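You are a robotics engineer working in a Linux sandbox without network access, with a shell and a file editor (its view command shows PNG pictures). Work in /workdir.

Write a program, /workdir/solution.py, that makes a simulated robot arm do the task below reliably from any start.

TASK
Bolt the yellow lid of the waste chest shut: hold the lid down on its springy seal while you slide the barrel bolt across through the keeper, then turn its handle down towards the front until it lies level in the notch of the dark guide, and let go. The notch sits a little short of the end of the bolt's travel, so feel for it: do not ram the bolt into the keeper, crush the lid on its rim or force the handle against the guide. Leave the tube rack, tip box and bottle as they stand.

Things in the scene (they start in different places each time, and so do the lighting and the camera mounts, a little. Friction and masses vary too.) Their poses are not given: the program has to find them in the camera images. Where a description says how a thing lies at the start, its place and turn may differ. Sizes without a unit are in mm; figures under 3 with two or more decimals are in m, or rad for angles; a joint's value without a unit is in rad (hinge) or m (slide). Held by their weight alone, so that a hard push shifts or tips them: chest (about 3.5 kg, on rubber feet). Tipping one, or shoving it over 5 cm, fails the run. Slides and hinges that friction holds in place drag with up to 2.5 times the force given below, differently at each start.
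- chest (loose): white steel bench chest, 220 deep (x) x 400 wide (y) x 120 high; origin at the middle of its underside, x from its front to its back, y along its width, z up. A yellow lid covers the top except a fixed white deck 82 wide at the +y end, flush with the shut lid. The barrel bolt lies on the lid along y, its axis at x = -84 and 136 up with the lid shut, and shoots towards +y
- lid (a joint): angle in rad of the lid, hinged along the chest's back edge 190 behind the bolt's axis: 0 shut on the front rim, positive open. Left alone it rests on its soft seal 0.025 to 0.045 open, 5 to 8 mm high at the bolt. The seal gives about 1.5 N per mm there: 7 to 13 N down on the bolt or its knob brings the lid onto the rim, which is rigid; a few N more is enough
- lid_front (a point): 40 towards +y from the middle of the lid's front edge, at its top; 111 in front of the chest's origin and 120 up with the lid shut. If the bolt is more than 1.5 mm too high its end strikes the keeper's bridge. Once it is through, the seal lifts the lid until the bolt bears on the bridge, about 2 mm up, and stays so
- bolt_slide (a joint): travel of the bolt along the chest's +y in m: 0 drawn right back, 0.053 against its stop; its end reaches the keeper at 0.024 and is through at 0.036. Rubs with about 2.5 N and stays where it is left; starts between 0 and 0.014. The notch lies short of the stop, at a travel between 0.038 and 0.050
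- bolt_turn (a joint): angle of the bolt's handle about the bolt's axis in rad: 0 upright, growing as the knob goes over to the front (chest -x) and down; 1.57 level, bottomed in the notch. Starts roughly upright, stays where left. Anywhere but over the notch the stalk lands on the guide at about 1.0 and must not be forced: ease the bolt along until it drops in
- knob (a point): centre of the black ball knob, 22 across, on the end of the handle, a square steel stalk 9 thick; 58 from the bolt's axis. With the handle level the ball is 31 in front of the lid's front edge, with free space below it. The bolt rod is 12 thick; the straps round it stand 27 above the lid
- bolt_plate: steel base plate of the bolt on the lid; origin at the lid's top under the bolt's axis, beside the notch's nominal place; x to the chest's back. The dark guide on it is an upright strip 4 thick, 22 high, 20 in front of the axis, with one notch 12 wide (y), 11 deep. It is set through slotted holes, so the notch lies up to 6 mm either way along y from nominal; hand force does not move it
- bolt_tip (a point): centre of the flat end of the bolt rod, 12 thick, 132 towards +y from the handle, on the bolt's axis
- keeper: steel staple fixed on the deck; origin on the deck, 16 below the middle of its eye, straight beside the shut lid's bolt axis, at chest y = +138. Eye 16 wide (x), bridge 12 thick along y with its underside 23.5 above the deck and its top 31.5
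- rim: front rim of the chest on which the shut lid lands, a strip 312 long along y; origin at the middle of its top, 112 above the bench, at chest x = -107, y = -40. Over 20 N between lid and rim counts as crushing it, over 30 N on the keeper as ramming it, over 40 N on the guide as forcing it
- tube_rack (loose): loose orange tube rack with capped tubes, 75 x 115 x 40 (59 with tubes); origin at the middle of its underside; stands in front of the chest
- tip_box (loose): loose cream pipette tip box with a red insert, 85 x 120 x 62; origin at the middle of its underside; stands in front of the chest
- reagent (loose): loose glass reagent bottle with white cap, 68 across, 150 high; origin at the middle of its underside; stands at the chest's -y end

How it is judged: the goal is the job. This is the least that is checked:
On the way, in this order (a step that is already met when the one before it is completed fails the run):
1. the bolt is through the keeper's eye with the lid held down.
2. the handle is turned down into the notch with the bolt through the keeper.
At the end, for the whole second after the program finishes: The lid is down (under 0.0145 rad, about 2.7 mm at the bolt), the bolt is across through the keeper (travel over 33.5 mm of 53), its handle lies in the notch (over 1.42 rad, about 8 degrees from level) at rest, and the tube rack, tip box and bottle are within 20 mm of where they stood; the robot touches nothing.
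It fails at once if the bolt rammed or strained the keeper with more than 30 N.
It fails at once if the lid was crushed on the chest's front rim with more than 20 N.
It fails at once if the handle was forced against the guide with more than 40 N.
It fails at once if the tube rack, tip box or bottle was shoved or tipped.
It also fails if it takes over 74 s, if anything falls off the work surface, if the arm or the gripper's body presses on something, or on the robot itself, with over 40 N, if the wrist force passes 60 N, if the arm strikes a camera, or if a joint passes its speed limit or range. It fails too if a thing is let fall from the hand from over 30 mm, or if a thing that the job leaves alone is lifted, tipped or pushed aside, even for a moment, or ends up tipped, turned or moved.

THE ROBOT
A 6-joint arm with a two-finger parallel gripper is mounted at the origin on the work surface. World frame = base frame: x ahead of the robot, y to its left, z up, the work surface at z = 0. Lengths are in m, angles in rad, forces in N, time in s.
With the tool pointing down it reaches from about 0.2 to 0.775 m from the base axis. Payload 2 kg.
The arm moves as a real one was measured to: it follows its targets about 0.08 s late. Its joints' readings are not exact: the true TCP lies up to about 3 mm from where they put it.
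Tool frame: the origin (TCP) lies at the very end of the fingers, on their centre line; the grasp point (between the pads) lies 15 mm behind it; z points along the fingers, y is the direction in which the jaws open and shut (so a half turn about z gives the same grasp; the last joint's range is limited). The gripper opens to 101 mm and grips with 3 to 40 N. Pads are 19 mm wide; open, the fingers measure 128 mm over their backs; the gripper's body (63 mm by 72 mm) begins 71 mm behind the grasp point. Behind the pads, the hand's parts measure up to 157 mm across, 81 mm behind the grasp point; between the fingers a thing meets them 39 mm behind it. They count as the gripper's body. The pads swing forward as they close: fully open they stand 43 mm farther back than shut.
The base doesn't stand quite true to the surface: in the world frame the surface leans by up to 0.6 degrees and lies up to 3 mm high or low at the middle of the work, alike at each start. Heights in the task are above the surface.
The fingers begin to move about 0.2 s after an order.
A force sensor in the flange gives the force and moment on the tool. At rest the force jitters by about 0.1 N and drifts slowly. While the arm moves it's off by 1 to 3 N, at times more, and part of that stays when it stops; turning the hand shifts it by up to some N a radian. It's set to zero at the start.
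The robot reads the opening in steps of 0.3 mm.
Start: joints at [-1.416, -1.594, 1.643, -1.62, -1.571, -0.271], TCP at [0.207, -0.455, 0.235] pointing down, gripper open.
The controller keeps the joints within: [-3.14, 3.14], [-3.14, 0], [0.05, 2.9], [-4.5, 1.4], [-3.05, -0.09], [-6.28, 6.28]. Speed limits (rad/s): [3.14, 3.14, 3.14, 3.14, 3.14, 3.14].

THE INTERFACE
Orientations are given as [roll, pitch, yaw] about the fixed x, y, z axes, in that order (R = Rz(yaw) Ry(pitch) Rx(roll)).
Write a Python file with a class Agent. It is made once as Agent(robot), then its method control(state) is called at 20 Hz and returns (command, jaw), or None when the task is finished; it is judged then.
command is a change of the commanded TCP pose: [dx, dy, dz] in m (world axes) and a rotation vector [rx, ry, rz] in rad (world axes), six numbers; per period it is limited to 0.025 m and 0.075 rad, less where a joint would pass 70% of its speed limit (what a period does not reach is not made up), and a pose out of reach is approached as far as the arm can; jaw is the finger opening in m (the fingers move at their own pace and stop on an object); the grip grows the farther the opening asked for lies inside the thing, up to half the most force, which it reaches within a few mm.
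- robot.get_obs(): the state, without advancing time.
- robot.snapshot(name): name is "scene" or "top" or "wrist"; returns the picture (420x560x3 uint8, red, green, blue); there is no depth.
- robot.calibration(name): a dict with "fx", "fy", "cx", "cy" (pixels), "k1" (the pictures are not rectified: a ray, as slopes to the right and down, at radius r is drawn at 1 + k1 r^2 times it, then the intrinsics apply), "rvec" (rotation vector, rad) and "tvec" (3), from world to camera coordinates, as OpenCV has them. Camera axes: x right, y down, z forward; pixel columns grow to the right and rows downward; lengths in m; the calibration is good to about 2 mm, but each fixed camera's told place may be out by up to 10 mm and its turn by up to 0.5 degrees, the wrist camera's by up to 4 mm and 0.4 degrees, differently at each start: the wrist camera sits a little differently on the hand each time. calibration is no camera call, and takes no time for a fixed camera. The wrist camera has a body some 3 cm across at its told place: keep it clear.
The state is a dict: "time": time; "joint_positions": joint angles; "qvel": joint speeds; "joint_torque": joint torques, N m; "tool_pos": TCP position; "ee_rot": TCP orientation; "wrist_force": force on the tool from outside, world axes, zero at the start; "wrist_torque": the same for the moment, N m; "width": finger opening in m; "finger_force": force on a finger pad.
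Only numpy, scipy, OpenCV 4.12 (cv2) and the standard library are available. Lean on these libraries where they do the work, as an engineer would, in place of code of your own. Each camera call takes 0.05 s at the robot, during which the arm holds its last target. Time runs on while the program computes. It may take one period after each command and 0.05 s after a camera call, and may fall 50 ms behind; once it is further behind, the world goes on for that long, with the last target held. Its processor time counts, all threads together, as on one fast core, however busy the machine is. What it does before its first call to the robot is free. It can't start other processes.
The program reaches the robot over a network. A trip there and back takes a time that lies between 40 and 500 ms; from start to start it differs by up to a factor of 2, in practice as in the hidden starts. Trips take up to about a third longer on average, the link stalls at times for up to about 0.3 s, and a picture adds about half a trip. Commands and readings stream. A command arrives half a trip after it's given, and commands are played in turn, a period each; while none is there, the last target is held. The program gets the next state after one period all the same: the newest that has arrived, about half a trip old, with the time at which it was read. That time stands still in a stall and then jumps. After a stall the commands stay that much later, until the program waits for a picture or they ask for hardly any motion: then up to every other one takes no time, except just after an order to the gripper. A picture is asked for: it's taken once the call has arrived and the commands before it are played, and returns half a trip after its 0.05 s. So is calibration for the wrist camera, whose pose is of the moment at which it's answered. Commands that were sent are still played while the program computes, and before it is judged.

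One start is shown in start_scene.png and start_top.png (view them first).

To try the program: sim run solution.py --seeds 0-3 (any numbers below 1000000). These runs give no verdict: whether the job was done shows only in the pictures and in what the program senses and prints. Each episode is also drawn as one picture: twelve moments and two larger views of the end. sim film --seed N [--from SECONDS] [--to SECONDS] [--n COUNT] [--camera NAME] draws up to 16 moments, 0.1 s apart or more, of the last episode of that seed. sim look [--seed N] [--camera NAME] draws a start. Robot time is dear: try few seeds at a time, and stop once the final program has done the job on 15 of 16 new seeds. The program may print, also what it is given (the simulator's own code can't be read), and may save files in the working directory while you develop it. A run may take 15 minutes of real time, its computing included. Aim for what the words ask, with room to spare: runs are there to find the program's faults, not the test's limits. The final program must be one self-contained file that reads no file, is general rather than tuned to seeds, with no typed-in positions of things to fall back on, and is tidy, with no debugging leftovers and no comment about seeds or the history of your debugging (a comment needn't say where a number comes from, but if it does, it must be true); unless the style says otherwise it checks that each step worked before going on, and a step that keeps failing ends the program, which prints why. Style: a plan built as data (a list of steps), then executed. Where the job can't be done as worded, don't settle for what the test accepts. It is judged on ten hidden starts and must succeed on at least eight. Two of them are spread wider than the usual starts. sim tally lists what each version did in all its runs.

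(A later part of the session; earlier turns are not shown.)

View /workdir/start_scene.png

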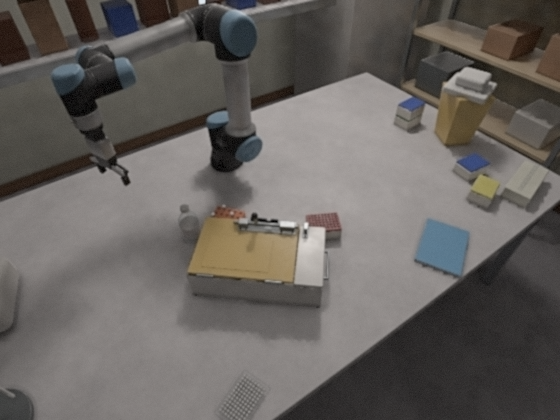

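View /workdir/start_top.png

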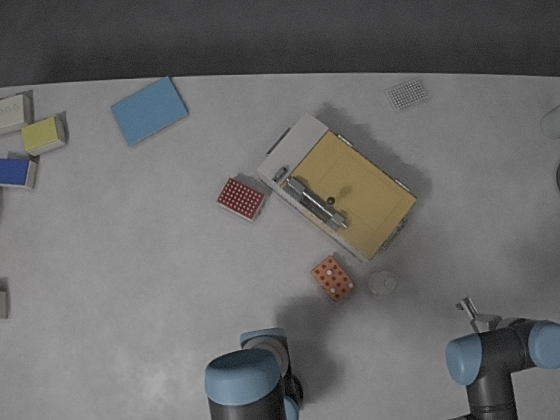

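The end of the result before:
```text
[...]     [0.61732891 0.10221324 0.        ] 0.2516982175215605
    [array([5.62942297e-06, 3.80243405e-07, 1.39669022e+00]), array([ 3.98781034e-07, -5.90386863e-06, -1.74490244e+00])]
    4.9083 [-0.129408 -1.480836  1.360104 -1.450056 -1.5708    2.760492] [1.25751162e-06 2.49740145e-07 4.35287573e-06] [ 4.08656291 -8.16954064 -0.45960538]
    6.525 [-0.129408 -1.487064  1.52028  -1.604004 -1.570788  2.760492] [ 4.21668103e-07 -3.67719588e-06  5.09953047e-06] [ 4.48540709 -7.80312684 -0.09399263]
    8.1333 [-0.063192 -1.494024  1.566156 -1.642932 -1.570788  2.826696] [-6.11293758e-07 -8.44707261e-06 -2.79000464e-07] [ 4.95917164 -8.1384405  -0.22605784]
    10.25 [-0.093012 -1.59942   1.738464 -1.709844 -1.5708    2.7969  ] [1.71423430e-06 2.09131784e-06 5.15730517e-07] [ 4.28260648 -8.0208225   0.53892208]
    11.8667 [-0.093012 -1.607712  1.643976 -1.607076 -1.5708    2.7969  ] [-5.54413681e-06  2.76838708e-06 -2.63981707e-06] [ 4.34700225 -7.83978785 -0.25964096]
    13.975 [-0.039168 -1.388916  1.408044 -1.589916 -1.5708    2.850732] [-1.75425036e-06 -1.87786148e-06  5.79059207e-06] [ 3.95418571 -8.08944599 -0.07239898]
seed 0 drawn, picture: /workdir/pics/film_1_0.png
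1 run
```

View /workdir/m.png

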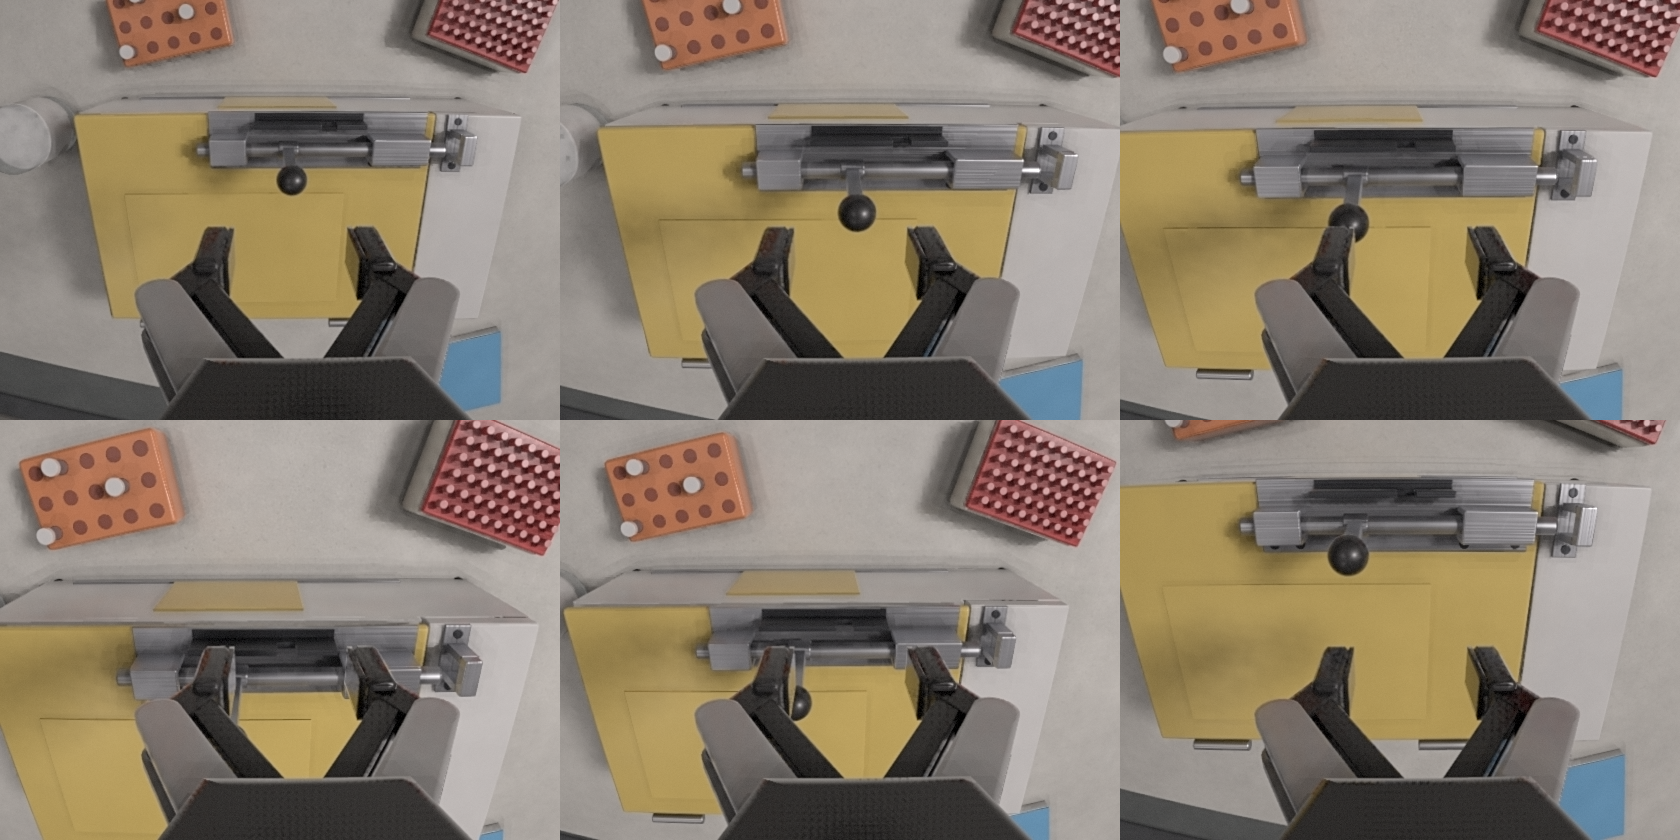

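```bash
cd /workdir; python3 -c "
import pickle,cv2,numpy as np
D,L,o,yaw=pickle.load(open('d/ex1.pkl','rb'))
I=[cv2.resize(D[i][1][y:y+150,110:530,::-1],None,fx=3.5,fy=3.5,interpolation=cv2.INTER_CUBIC) for i,y in ((4,100),(8,40))]
cv2.imwrite('m.png',np.vstack(I))
np.set_printoptions(precision=4,suppress=True,linewidth=150)
for s in L[:20:2]+L[70:200:2]: print(round(s['time'],2),s['tool_pos'],s['wrist_force'].round(2),s['width'])
"; python3 -c "import matplotlib; print(matplotlib.__version__)"
```

View /workdir/m.png

View /workdir/pics/film_1_0.png

```text
0.0 [ 0.2065 -0.4553  0.235 ] [0. 0. 0.] 0.10082
0.61 [ 0.2065 -0.4553  0.235 ] [0.07 0.   0.25] 0.10082
0.71 [ 0.2069 -0.4548  0.235 ] [-0.76 -0.41 -0.04] 0.10082
0.81 [ 0.2083 -0.4525  0.2353] [-0.73 -0.52 -0.18] 0.09854800000000001
0.9 [ 0.2106 -0.449   0.2357] [-0.54 -0.54 -0.4 ] 0.09173200000000001
1.01 [ 0.2145 -0.4429  0.2365] [ 0.14 -0.2  -0.7 ] 0.079804
1.1 [ 0.2187 -0.4363  0.2373] [-0.07 -0.46 -0.51] 0.06674000000000001
1.21 [ 0.2248 -0.4269  0.2385] [ 0.76  0.1  -0.66] 0.05055200000000001
1.31 [ 0.2313 -0.4167  0.2398] [-1.05 -0.03 -0.56] 0.049984
1.41 [ 0.2387 -0.4053  0.2412] [ 0.47  0.39 -0.63] 0.049984
4.01 [0.5171 0.0288 0.2955] [ 4.57 -6.52 -0.44] 0.049984
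4.11 [0.5234 0.0386 0.2967] [ 4.97 -7.77  0.24] 0.049984
4.21 [0.5288 0.047  0.2978] [ 5.19 -7.79 -0.03] 0.049984
4.31 [0.5332 0.0539 0.2986] [ 4.46 -7.77 -1.  ] 0.049984
4.4 [0.5364 0.0588 0.2992] [ 3.66 -7.66 -0.26] 0.049984
4.5 [0.5387 0.0625 0.2997] [ 4.5  -8.08 -0.15] 0.049984
4.61 [0.54   0.0645 0.2999] [ 3.96 -7.77 -0.12] 0.049984
4.71 [0.5402 0.0648 0.3   ] [ 3.84 -8.15 -0.14] 0.049984
4.81 [0.5402 0.0648 0.3   ] [ 3.7  -8.29 -0.26] 0.049984
4.91 [0.5402 0.0648 0.3   ] [ 4.09 -8.17 -0.46] 0.049984
5.22 [0.5402 0.0648 0.3   ] [ 3.9  -8.07 -0.26] 0.049984
5.33 [0.5403 0.0648 0.299 ] [ 4.14 -7.86 -0.53] 0.049984
5.42 [0.5403 0.0648 0.2958] [ 4.01 -7.75 -0.1 ] 0.049984
5.53 [0.5403 0.0648 0.2894] [ 4.35 -8.37  0.92] 0.049984
5.62 [0.5403 0.0648 0.2817] [ 4.08 -7.49  0.14] 0.049984
5.72 [0.5402 0.0648 0.273 ] [ 5.24 -8.44  1.11] 0.049984
5.83 [0.5402 0.0648 0.2641] [ 4.54 -8.25  0.22] 0.049984
5.92 [0.5402 0.0648 0.2557] [ 4.91 -7.92  0.77] 0.049984
6.03 [0.5402 0.0648 0.2484] [ 4.23 -7.28  0.37] 0.049984
6.12 [0.5401 0.0648 0.2431] [ 4.32 -7.66 -0.24] 0.049984
6.22 [0.5402 0.0648 0.2404] [ 4.33 -8.46 -0.32] 0.049984
6.33 [0.5402 0.0648 0.24  ] [ 4.5  -8.12  0.13] 0.049984
6.42 [0.5402 0.0648 0.24  ] [ 4.59 -7.77 -0.07] 0.049984
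6.53 [0.5402 0.0648 0.24  ] [ 4.49 -7.8  -0.09] 0.049984
6.83 [0.5402 0.0648 0.24  ] [ 4.74 -7.79  0.21] 0.049984
6.93 [0.5401 0.0654 0.2397] [ 4.61 -7.94  0.63] 0.049984
7.03 [0.5395 0.0676 0.2388] [ 4.8  -9.   -0.12] 0.049984
7.13 [0.5386 0.0712 0.2373] [ 4.08 -7.91  0.65] 0.049984
7.22 [0.5375 0.0754 0.2356] [ 4.64 -8.06 -0.09] 0.049984
7.33 [0.5361 0.081  0.2332] [ 4.46 -8.5  -0.29] 0.049984
7.43 [0.5347 0.0863 0.231 ] [ 4.55 -8.14 -0.12] 0.049984
7.53 [0.5335 0.0909 0.2291] [ 4.82 -7.69 -0.01] 0.049984
7.63 [0.5323 0.0956 0.2271] [ 4.34 -7.83 -0.25] 0.049984
7.72 [0.5315 0.0986 0.2259] [ 4.17 -7.69 -0.59] 0.049984
7.83 [0.5311 0.1003 0.2251] [ 4.54 -7.84 -0.26] 0.049984
7.93 [0.531  0.1007 0.225 ] [ 4.94 -7.98 -0.  ] 0.049984
8.03 [0.531  0.1007 0.225 ] [ 4.79 -8.29  0.15] 0.049984
8.13 [0.531  0.1007 0.225 ] [ 4.96 -8.14 -0.23] 0.049984
8.45 [0.531  0.1007 0.225 ] [ 4.9  -7.88  0.39] 0.049984
8.55 [0.5307 0.1005 0.2248] [ 4.76 -7.88  0.01] 0.049984
8.65 [0.5294 0.1002 0.2241] [ 4.71 -8.61 -0.14] 0.049984
8.74 [0.5274 0.0997 0.223 ] [ 5.06 -7.81  0.22] 0.049984
8.85 [0.5243 0.0989 0.2212] [ 4.44 -7.44 -0.22] 0.049984
8.95 [0.5207 0.098  0.2192] [ 3.57 -8.34 -0.03] 0.049984
9.05 [0.5167 0.097  0.217 ] [ 4.07 -8.35 -0.11] 0.049984
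9.15 [0.5124 0.0959 0.2146] [ 5.1  -7.55  0.3 ] 0.049984
9.24 [0.5084 0.0948 0.2123] [ 4.58 -7.6  -0.03] 0.049984
9.35 [0.5036 0.0936 0.2096] [ 5.45 -7.73 -0.28] 0.049984
9.44 [0.4997 0.0926 0.2075] [ 3.84 -7.52  0.56] 0.049984
9.55 [0.4958 0.0916 0.2053] [ 4.32 -7.93 -0.32] 0.049984
9.64 [0.4937 0.0911 0.2041] [ 5.45 -8.5   0.45] 0.049984
9.75 [0.4907 0.0903 0.2024] [ 4.51 -8.36 -0.05] 0.049984
9.85 [0.4884 0.0897 0.2011] [ 4.93 -7.72  0.63] 0.049984
9.95 [0.4869 0.0893 0.2003] [ 4.5  -7.94  0.44] 0.049984
10.04 [0.4865 0.0892 0.2   ] [ 4.16 -8.02  0.31] 0.049984
10.15 [0.4864 0.0892 0.2   ] [ 4.51 -7.99  0.21] 0.049984
10.25 [0.4864 0.0892 0.2   ] [ 4.28 -8.02  0.54] 0.049984
10.57 [0.4864 0.0892 0.2   ] [ 4.4  -8.19  0.18] 0.049984
10.67 [0.4864 0.0892 0.2006] [ 5.04 -8.16  0.31] 0.049984
10.77 [0.4864 0.0892 0.2031] [ 3.92 -7.87 -0.07] 0.049984
10.87 [0.4864 0.0892 0.2071] [ 3.87 -8.06 -0.5 ] 0.049984
10.97 [0.4864 0.0892 0.2122] [ 4.76 -7.62 -0.87] 0.049984
11.07 [0.4864 0.0892 0.218 ] [ 4.5  -7.77 -0.94] 0.049984
11.17 [0.4865 0.0892 0.2239] [ 3.5  -7.65 -0.99] 0.049984
11.26 [0.4865 0.0892 0.2291] [ 3.76 -8.43 -0.25] 0.049984
Traceback (most recent call last):
  File "<string>", line 1, in <module>
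    import matplotlib; print(matplotlib.__version__)
    ^^^^^^^^^^^^^^^^^
ModuleNotFoundError: No module named 'matplotlib'
```

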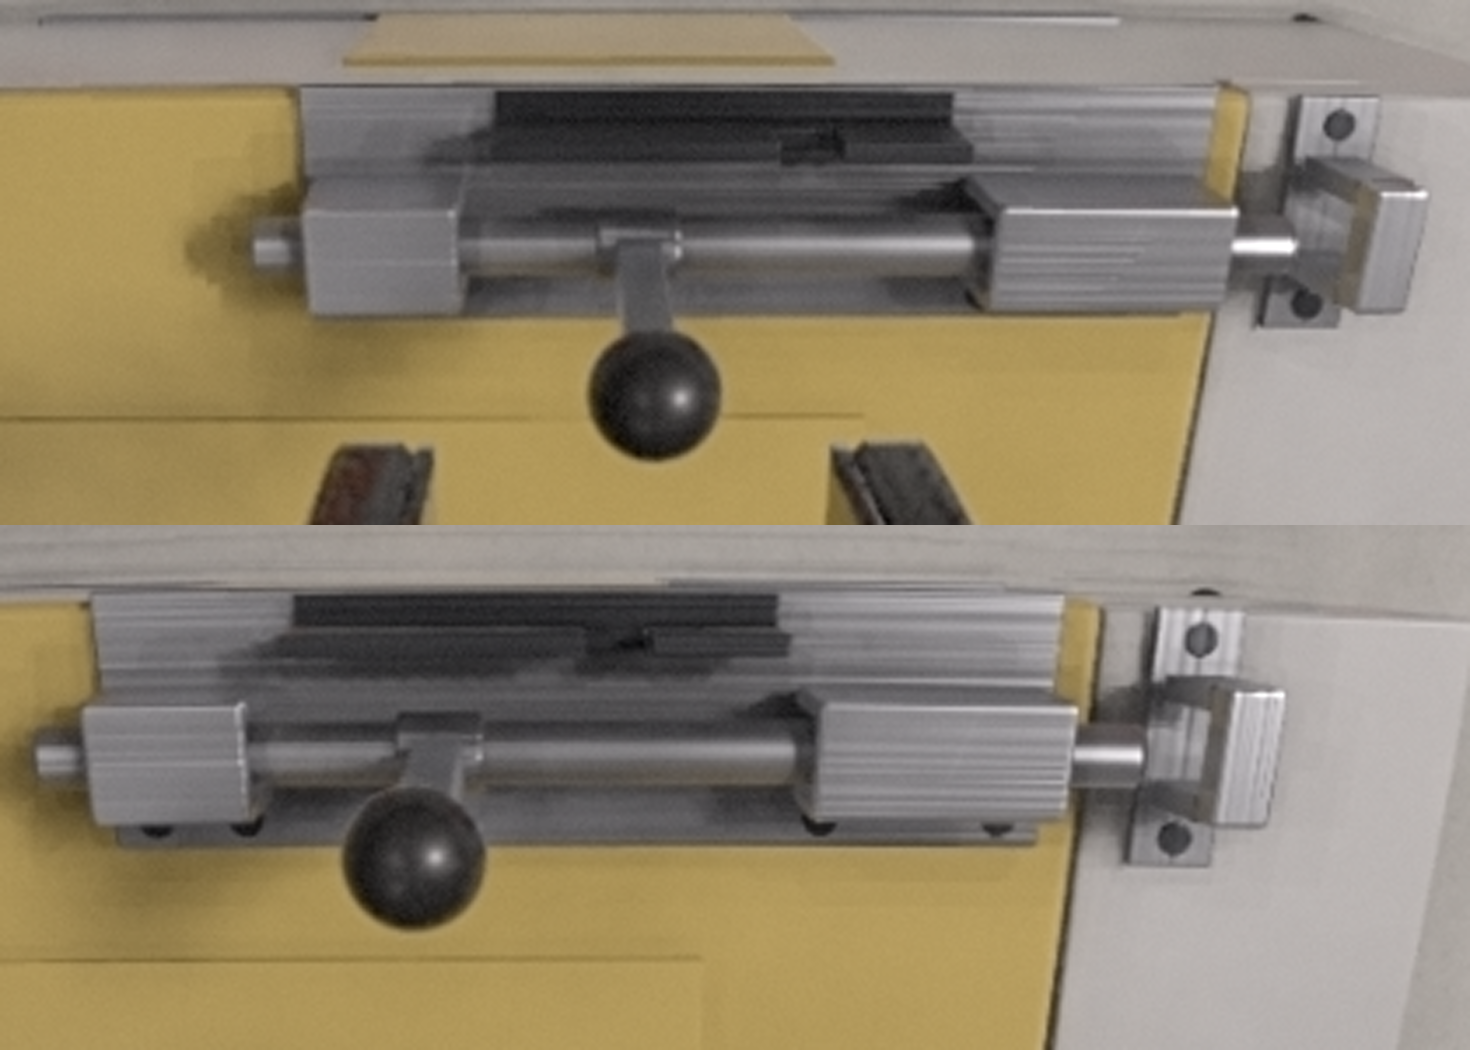

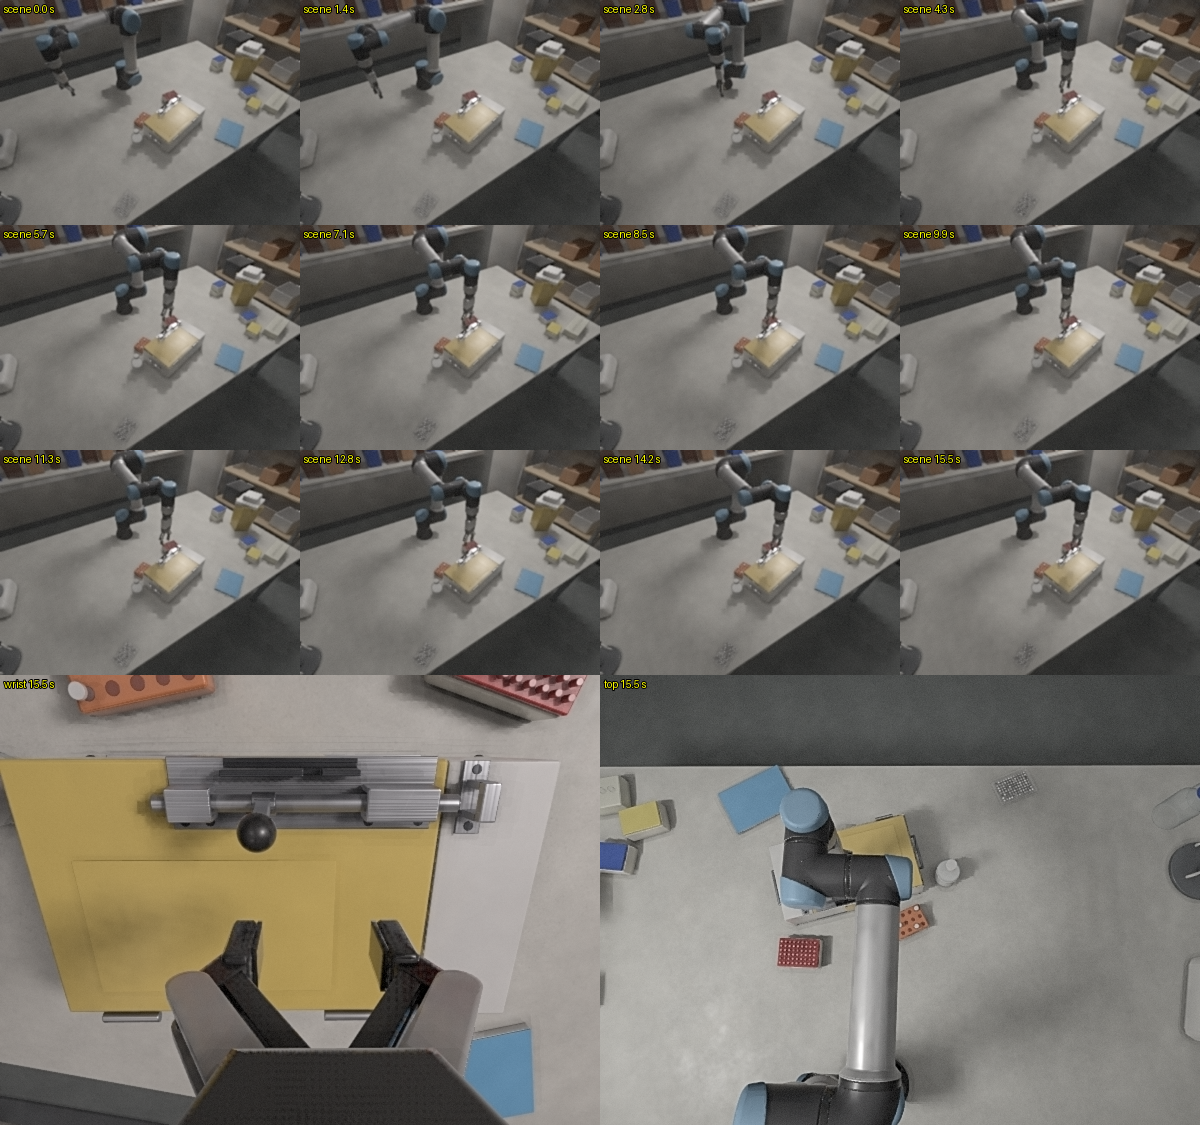

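```bash
cd /workdir; cat > vis.py <<'E'
from dataclasses import dataclass

import cv2
import numpy as np
from scipy.ndimage import map_coordinates
from scipy.optimize import least_squares, minimize
from scipy.spatial.transform import Rotation

MM = 1e-3

# The chest, in its own frame with the lid shut.
LID_X = (-111 * MM, 106 * MM)
LID_Y = (-200 * MM, 117 * MM)
LID_Z = 120 * MM
HINGE = np.array([106, 0, 120]) * MM
LID_REST = 0.035
AXIS_X, AXIS_Z = -84 * MM, 136 * MM
HANDLE_Y = -24 * MM  # with the bolt drawn right back
HANDLE_LENGTH = 58 * MM
KNOB_RADIUS = 11 * MM


class StepFailed(Exception):
    """A step found that it did not do its work."""


def require(condition, why):
    if not condition:
        raise StepFailed(why)


@dataclass
class Pose:
    pos: np.ndarray
    rot: Rotation

    def to_world(self, points):
        return np.asarray(points) @ self.rot.as_matrix().T + self.pos

    def to_local(self, points):
        return (np.asarray(points) - self.pos) @ self.rot.as_matrix()


class View:
    """A picture together with the camera that took it."""

    def __init__(self, image, cal):
        self.image = image
        self.matrix = np.array([[cal["fx"], 0, cal["cx"]], [0, cal["fy"], cal["cy"]], [0, 0, 1]])
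        self.distortion = np.array([cal["k1"], 0, 0, 0])
        rot = Rotation.from_rotvec(np.ravel(cal["rvec"])).inv()
        self.pose = Pose(-rot.apply(np.ravel(cal["tvec"])), rot)
        smooth = cv2.GaussianBlur(image.astype(np.float32), (0, 0), 0.7)
        self.yellow = (smooth[..., 0] + smooth[..., 1]) / 2 - smooth[..., 2]
        self.grey = cv2.cvtColor(smooth, cv2.COLOR_RGB2GRAY)

    def project(self, points):
        local = self.pose.to_local(points)
        pixels, _ = cv2.projectPoints(local.reshape(-1, 3), np.zeros(3), np.zeros(3),
                                      self.matrix, self.distortion)
        return pixels.reshape(*local.shape[:-1], 2)

    def on_level(self, pixels, z):
        """World points at height z that are drawn at the given pixels."""
        slopes = cv2.undistortPoints(np.asarray(pixels, float).reshape(-1, 1, 2),
                                     self.matrix, self.distortion).reshape(-1, 2)
        rays = self.pose.rot.apply(np.c_[slopes, np.ones(len(slopes))])
        return self.pose.pos + rays * (z - self.pose.pos[2]) / rays[:, 2:]

    def sample(self, channel, points):
        """The channel's values where world points are drawn; NaN outside the picture."""
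        pixels = self.project(points)
        return map_coordinates(channel, [pixels[..., 1], pixels[..., 0]], order=1, cval=np.nan)


def lift_lid(points, angle):
    """Where points of the shut lid lie in the chest's frame when it is open by angle."""
    return Pose(HINGE, Rotation.from_euler("y", angle)).to_world(np.asarray(points) - HINGE)


def knob_at(travel, turn):
    """The knob's centre in the chest's frame with the lid shut."""
    return np.stack([AXIS_X - HANDLE_LENGTH * np.sin(turn), HANDLE_Y + travel,
                     AXIS_Z + HANDLE_LENGTH * np.cos(turn)], axis=-1)


def find_chest(view):
    """Rough chest pose from the lid-sized yellow patch; the bolt marks its front."""
    hsv = cv2.cvtColor(cv2.GaussianBlur(view.image, (3, 3), 0), cv2.COLOR_RGB2HSV)
    size = np.array([np.ptp(LID_X), np.ptp(LID_Y)])
    found = []
    for saturation in (50, 75, 100):
        mask = cv2.inRange(hsv, (12, saturation, 40), (38, 255, 255))
        solid = cv2.morphologyEx(mask, cv2.MORPH_OPEN, np.ones((5, 5), np.uint8))
        for contour in cv2.findContours(solid, cv2.RETR_EXTERNAL, cv2.CHAIN_APPROX_SIMPLE)[0]:
            outline = view.on_level(contour, LID_Z)[:, :2].astype(np.float32)
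            centre, sides, degrees = cv2.minAreaRect(outline)
            yaw = np.radians(degrees + 90 * (sides[0] > sides[1]))
            found.append((np.abs(np.sort(sides) - size).max(), centre, yaw))
    require(found, "nothing yellow is in sight")
    misfit, centre, yaw = min(found)
    require(misfit < 30 * MM, "no yellow patch has the size of the lid")
    middle = [np.mean(LID_X), np.mean(LID_Y), 0]
    poses = [Pose(np.r_[centre, 0] - rot.apply(middle), rot)
             for rot in Rotation.from_euler("z", [[yaw], [yaw + np.pi]])]
    bolt = np.linspace([AXIS_X, -60 * MM, AXIS_Z], [AXIS_X, 90 * MM, AXIS_Z], 30)
    return min(poses, key=lambda pose: np.nanmean(view.sample(view.yellow, pose.to_world(bolt))))


def lid_outline():
    """Points on the edges of the lid's top that the bolt leaves clear, with outward normals."""
    (front, back), (near, far) = LID_X, LID_Y
    margin = 10 * MM
    edges = [((front, near + margin), (front, -100 * MM), (-1, 0)),
             ((back, near + margin), (back, far - margin), (1, 0)),
             ((front + margin, near), (back - margin, near), (0, -1)),
             ((-45 * MM, far), (back - margin, far), (0, 1))]
    points = np.vstack([np.linspace((*a, LID_Z), (*b, LID_Z), 25) for a, b, _ in edges])
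    return points, np.repeat([(*normal, 0) for *_, normal in edges], 25, axis=0)


def lid_edge_rays(view, points, normals, reach):
    """Rays to where the yellow ends along each normal, and which of them are clean edges."""
    offsets = np.linspace(-reach, reach, 41)
    profile = view.sample(view.yellow, points[:, None] + offsets[:, None] * normals[:, None])
    inside, outside = profile[:, :5].mean(axis=1), profile[:, -5:].mean(axis=1)
    share = (profile - outside[:, None]) / np.maximum(inside - outside, 1)[:, None]
    clean = ((inside - outside > 20) & (outside < 0.4 * inside)
             & (np.count_nonzero(np.diff(share > 0.5), axis=1) == 1)
             & (view.sample(view.grey, points + reach * normals)
                > 0.45 * view.sample(view.grey, points - reach * normals)))
    edge = reach * (2 * np.clip(2 * share - 0.5, 0, 1).mean(axis=1) - 1)
    return points + edge[:, None] * normals - view.pose.pos, clean


def fit_lid(views, chest):
    """Pose of the resting lid (the chest's frame, carried along by the lid) from its edges."""
    points, normals = lid_outline()
    rough = Pose(chest.to_world(lift_lid(np.zeros(3), LID_REST)),
                 chest.rot * Rotation.from_euler("y", LID_REST))
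    spread = np.array([20 * MM, 20 * MM, 5 * MM, 0.006, 0.01, 0.05])

    def pose(x):
        return Pose(rough.to_world(x[:3] * spread[:3]), rough.rot * Rotation.from_rotvec(x[3:] * spread[3:]))

    def residuals(x, index, eyes, rays):
        lid = pose(x)
        eyes, rays = lid.to_local(eyes), rays @ lid.rot.as_matrix()
        hits = eyes + rays * (LID_Z - eyes[:, 2:]) / rays[:, 2:]
        return np.r_[np.sum((hits - points[index]) * normals[index], axis=1) / (0.5 * MM), 2 * x]

    x = np.zeros(6)
    for reach in (25 * MM, 8 * MM, 5 * MM):
        lid, index, eyes, rays = pose(x), [], [], []
        for view in views:
            ray, clean = lid_edge_rays(view, lid.to_world(points), lid.rot.apply(normals), reach)
            index.append(np.flatnonzero(clean))
            eyes.append(np.tile(view.pose.pos, (clean.sum(), 1)))
            rays.append(ray[clean])
        index = np.concatenate(index)
        fit = least_squares(residuals, x, loss="soft_l1", ftol=1e-4,
                            args=(index, np.vstack(eyes), np.vstack(rays)))
        x = fit.x
    agreeing = index[np.abs(fit.fun[:-6]) < 3]
    print(np.round(x*spread,4),[(int((index//25==k).sum()),round(np.median(fit.fun[:-6][index//25==k])/2,2),round(np.std(fit.fun[:-6][index//25==k])/2,2)) for k in range(4)]) #DBG
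    require(np.bincount(agreeing // 25, minlength=4).min() >= 6, "the lid's edges do not fit its shape")
    return pose(x)


def knob_contrast(view, centres, band):
    """How well a dark disc shows where a knob at each centre would be drawn, from 0 to 1."""
    sight = centres - view.pose.pos
    across = np.cross(sight, [1, 0, 0])
    axes = np.stack([across, np.cross(sight, across)], axis=1)
    axes /= np.linalg.norm(axes, axis=2, keepdims=True)
    angles = np.linspace(0, 2 * np.pi, 24, endpoint=False)
    spokes = np.c_[np.cos(angles), np.sin(angles)] @ axes
    inner, outer = (view.sample(view.grey, centres[:, None] + spokes * (KNOB_RADIUS + side))
                    for side in (-band, band))
    return np.nan_to_num(np.tanh(3 * (outer - inner) / (outer + inner + 1))).mean(axis=1)


def find_knob(views, lid):
    """World position of the knob: search the handle's range, then triangulate."""
    def score(centres, band):
        return np.mean([knob_contrast(view, centres, band) for view in views], axis=0)

    travel, turn = np.meshgrid(np.arange(-4, 24, 2) * MM, np.arange(-0.5, 0.5, 0.04))
    grid = lid.to_world(knob_at(travel.ravel(), turn.ravel()))
    start = grid[np.argmax(score(grid, 2.5 * MM))]
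    best = minimize(lambda centre: -score(centre[None], 1 * MM)[0], start, method="Nelder-Mead",
                    options={"initial_simplex": start + np.vstack([np.zeros(3), 2 * MM * np.eye(3)]),
                             "xatol": 0.1 * MM, "fatol": 1e-2, "maxfev": 120})
    print('knob',best.fun,best.nfev) #DBG
    require(-best.fun > 0.3, "the knob is not in sight")
    return best.x
E
cat > t.py <<'E'
from vis import *
import pickle,time
np.set_printoptions(precision=4,suppress=True,linewidth=150,legacy='1.25')
D=pickle.load(open('d/ex1.pkl','rb'))[0]
V=[View(d[1],d[2]) for d in D]
ch=find_chest(V[0]); print(ch.pos,ch.rot.as_rotvec()); c2=find_chest(V[1]); print(c2.pos,c2.rot.as_rotvec())
for v,d in zip(V[2:],D[2:]):
    T=Pose(d[3]['tool_pos'],Rotation.from_euler('xyz',d[3]['ee_rot'])); print(T.to_local(v.pose.pos),(T.rot.inv()*v.pose.rot).as_rotvec(), v.project(T.to_world([[.0095,-.025,-.0077],[.0095,.025,-.0077]])).ravel())
for ids in ([3],[3,4],[3,4,8],[4,8]):
    vs=[V[i] for i in ids]; t=time.time()
    lid=fit_lid(vs,ch); t1=time.time();k=find_knob(vs,lid); l=lid.to_local(k); print(k,l,np.hypot(l[0]-AXIS_X,l[2]-AXIS_Z),t1-t,time.time()-t1)
cv2.imwrite('m.png',cv2.resize(D[3][1][210:300,180:400,::-1],None,fx=7,fy=7,interpolation=cv2.INTER_CUBIC))
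E
python3 t.py
```

View /workdir/m.png

```text
[0.6214 0.1033 0.    ] [0.     0.     0.2468]
Traceback (most recent call last):
  File "/workdir/t.py", line 6, in <module>
    ch=find_chest(V[0]); print(ch.pos,ch.rot.as_rotvec()); c2=find_chest(V[1]); print(c2.pos,c2.rot.as_rotvec())
                                                              ~~~~~~~~~~^^^^^^
  File "/workdir/vis.py", line 102, in find_chest
    require(misfit < 30 * MM, "no yellow patch has the size of the lid")
    ~~~~~~~^^^^^^^^^^^^^^^^^^^^^^^^^^^^^^^^^^^^^^^^^^^^^^^^^^^^^^^^^^^^^
  File "/workdir/vis.py", line 29, in require
    raise StepFailed(why)
vis.StepFailed: no yellow patch has the size of the lid
```

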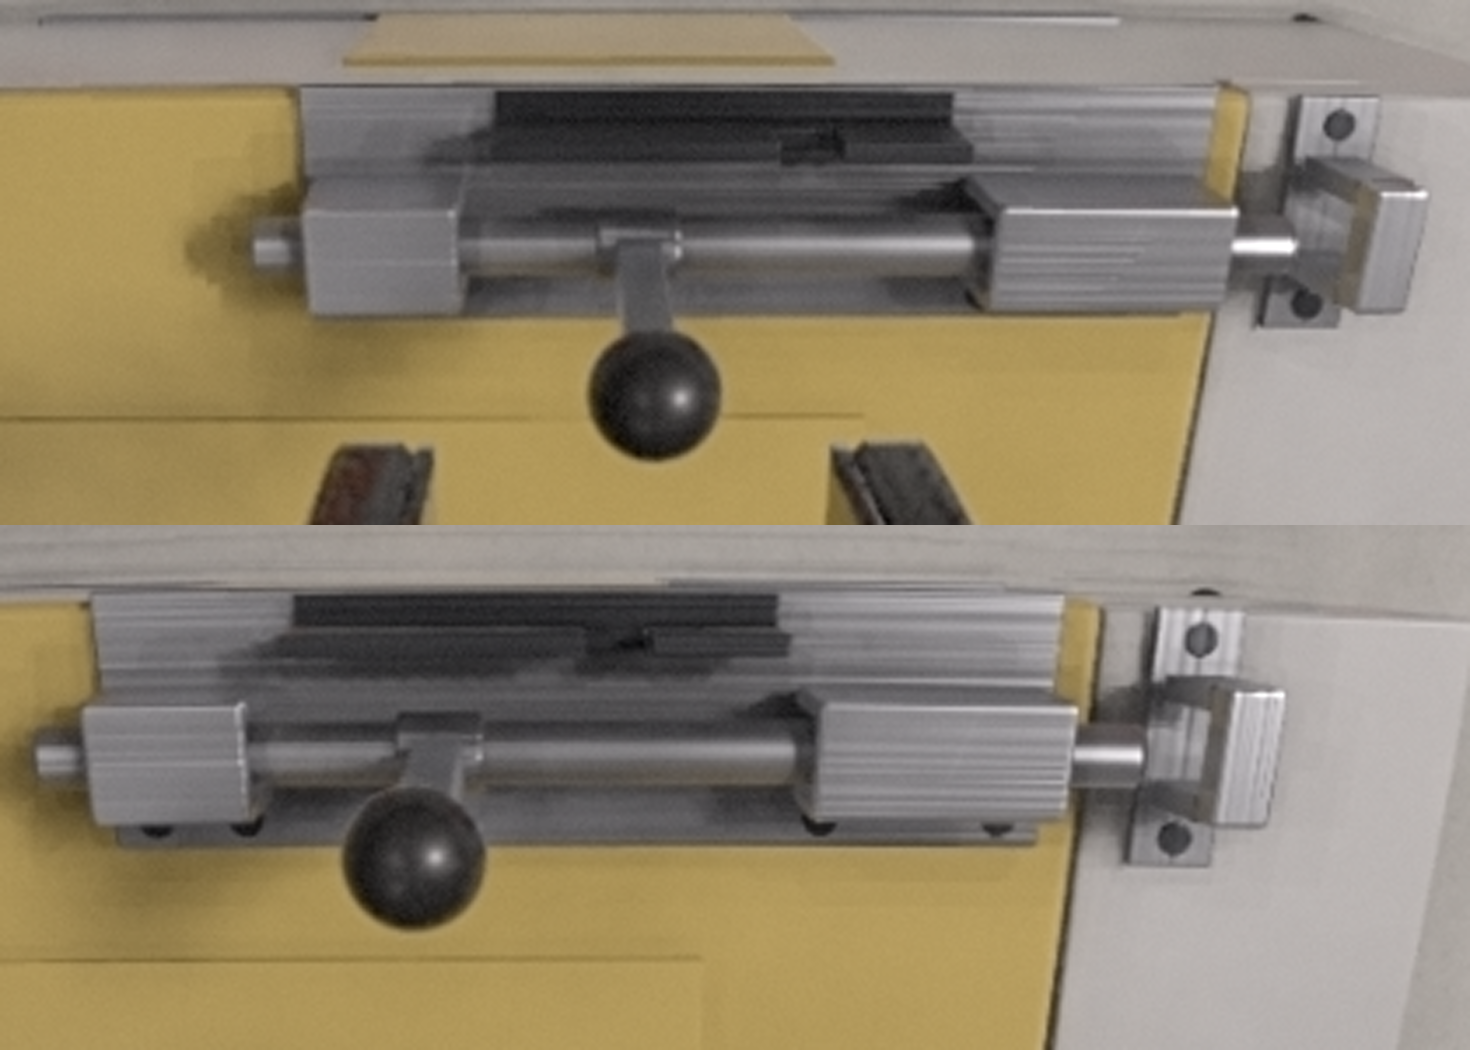

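```bash
cd /workdir; sed -i 's/; c2=find_chest.*//' t.py; python3 t.py
```

View /workdir/m.png

```text
[0.6214 0.1033 0.    ] [0.     0.     0.2468]
[ 0.0817 -0.0043 -0.174 ] [-0.2909 -0.2923  1.5516] [226.9983 220.3526 338.6588 220.2941]
[ 0.0817 -0.0043 -0.174 ] [-0.2909 -0.2923  1.5516] [226.9942 220.3574 338.656  220.2992]
[ 0.0817 -0.0043 -0.174 ] [-0.2909 -0.2923  1.5516] [226.9981 220.3457 338.6569 220.2877]
[ 0.0817 -0.0043 -0.174 ] [-0.2909 -0.2923  1.5516] [226.9961 220.3407 338.6549 220.2839]
[ 0.0817 -0.0043 -0.174 ] [-0.2909 -0.2923  1.5516] [226.9946 220.3434 338.6527 220.2854]
[ 0.0817 -0.0043 -0.174 ] [-0.2909 -0.2923  1.5516] [226.9995 220.3578 338.661  220.3001]
[ 0.0817 -0.0043 -0.174 ] [-0.2909 -0.2923  1.5516] [227.0044 220.3429 338.6636 220.2848]
[-0.0057  0.0029 -0.0049  0.0003 -0.0159  0.0094] [(25, 0.07, 0.09), (10, 0.2, 0.28), (25, -0.1, 0.2), (16, -0.12, 0.21)]
knob -0.806865394115448 76
[0.5494 0.077  0.1814] [-0.0699 -0.0101  0.1811] 0.04723981082122568 0.012938499450683594 0.01665186882019043
[-0.006   0.003  -0.0044 -0.0016 -0.0183  0.0132] [(50, 0.07, 0.18), (18, 0.09, 0.39), (50, -0.14, 0.23), (29, -0.13, 0.51)]
knob -0.8022156953811646 80
[0.5468 0.0761 0.1913] [-0.072  -0.0105  0.1905] 0.055825477872680766 0.01622176170349121 0.02806997299194336
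[-0.0058  0.0026 -0.0045 -0.0084 -0.0176  0.0093] [(72, -0.01, 0.32), (33, 0.25, 0.43), (65, -0.19, 0.43), (45, -0.25, 0.44)]
knob -0.7586104869842529 67
[0.5444 0.0749 0.1984] [-0.075  -0.0123  0.1975] 0.062145773980438926 0.018352985382080078 0.03534960746765137
[-0.0061  0.0028 -0.004  -0.0068 -0.0179  0.0105] [(47, 0.01, 0.35), (23, 0.26, 0.48), (40, -0.17, 0.44), (28, -0.21, 0.32)]
knob -0.7658833861351013 48
[0.5441 0.0749 0.1993] [-0.075 -0.012  0.198] 0.06260502813618354 0.015406370162963867 0.01917099952697754
```

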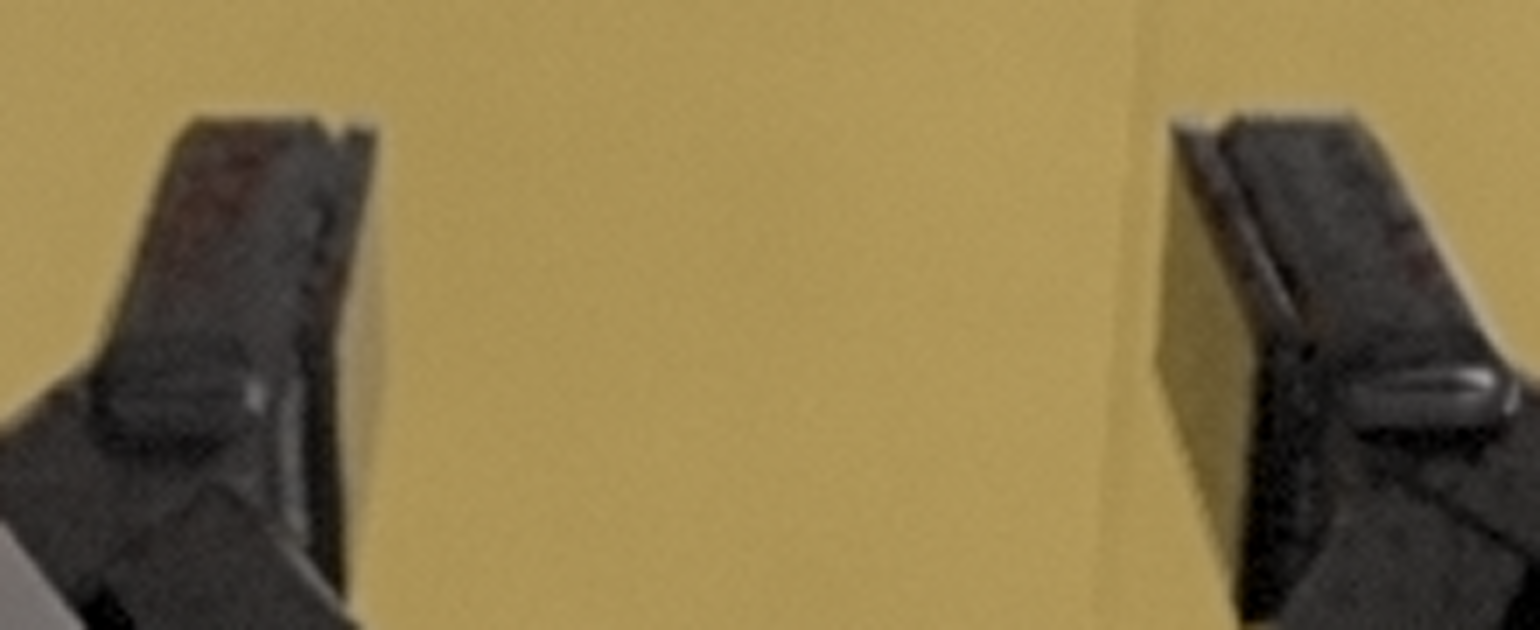

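```bash
cd /workdir; cat > t2.py <<'E'
from vis import *
import pickle,time
np.set_printoptions(precision=4,suppress=True,linewidth=150,legacy='1.25')
def dims(vs,lid):
    points,normals=lid_outline()
    I=[];E=[];R=[]
    for v in vs:
        r,c=lid_edge_rays(v,lid.to_world(points),lid.rot.apply(normals),.006); I.append(np.flatnonzero(c));E.append(np.tile(v.pose.pos,(c.sum(),1)));R.append(r[c])
    vi=np.concatenate([np.full(len(i),k) for k,i in enumerate(I)])
    I=np.concatenate(I);E=np.vstack(E);R=np.vstack(R)
    P=lambda x:Pose(lid.to_world([0,0,x[0]]),lid.rot*Rotation.from_rotvec(x[1:4]))
    def res(x):
        l=P(x);e=l.to_local(E);r=R@l.rot.as_matrix();h=e+r*(LID_Z-e[:,2:])/r[:,2:]
        return (np.sum((h-points[I])*normals[I],1)-x[4:][I//25])/.0003
    f=least_squares(res,np.zeros(8),loss='cauchy',x_scale=.001);print(f.x,'size',np.ptp(LID_X)+f.x[4]+f.x[5],np.ptp(LID_Y)+f.x[6]+f.x[7],P(f.x).rot.as_euler('xyz'),P(f.x).to_world([-.084,0,.12]))
    for k in range(len(vs)): print([round(.3*np.median(f.fun[(vi==k)&(I//25==e)]),2) if ((vi==k)&(I//25==e)).any() else None for e in range(4)])
    return P(f.x)
if __name__=='__main__':
  D=pickle.load(open('d/ex1.pkl','rb'))[0]
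  V=[View(d[1],d[2]) for d in D]
  lid=fit_lid(V[3:],find_chest(V[0])); l=dims(V[3:],lid)
  k=find_knob([V[i] for i in (3,4,5,8)],l);print(l.to_local(k))
  out=[]
  for i,z in ((8,.12),(4,.12),(8,.136),(8,.1515)):
    X,Y=np.meshgrid(np.arange(-.12,-.05,.00025),np.arange(-.21,.21,.00025),indexing='ij')
    p=V[i].project(l.to_world(np.stack([X,Y,X*0+z],-1))).astype(np.float32)
    im=cv2.remap(V[i].image[...,::-1],p[...,0],p[...,1],cv2.INTER_CUBIC)
    for y in (-200,-24,20,118,132,144,200): cv2.line(im,((y+210)*4,0),((y+210)*4,300),(0,0,255))
    for x in (-111,-84): cv2.line(im,(0,(x+120)*4),(2000,(x+120)*4),(0,0,255))
    out.append(im)
  cv2.imwrite('m.png',np.vstack(out))
E
python3 t2.py
```

View /workdir/m.png

```text
[-0.0063  0.0022 -0.0046 -0.0175 -0.0116  0.0071] [(140, 0.18, 0.34), (48, 0.37, 0.4), (119, -0.23, 0.45), (54, -0.43, 0.39)]
[ 0.0027  0.0029  0.0093 -0.0011  0.0018 -0.0018 -0.0018 -0.0014] size 0.21698266186804774 0.3138496533548101 [-0.0145  0.0328  0.2527] [0.5327 0.0846 0.1247]
[-0.1, -0.39, -0.05, -0.43]
[-0.02, -0.2, -0.31, 0.08]
[0.07, 0.16, 0.01, 0.06]
[0.08, None, 0.06, None]
[0.05, 0.11, 0.23, 1.19]
[-0.08, 0.15, 0.11, 0.08]
knob -0.7089278101921082 40
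[-0.0775 -0.0134  0.1941]
```

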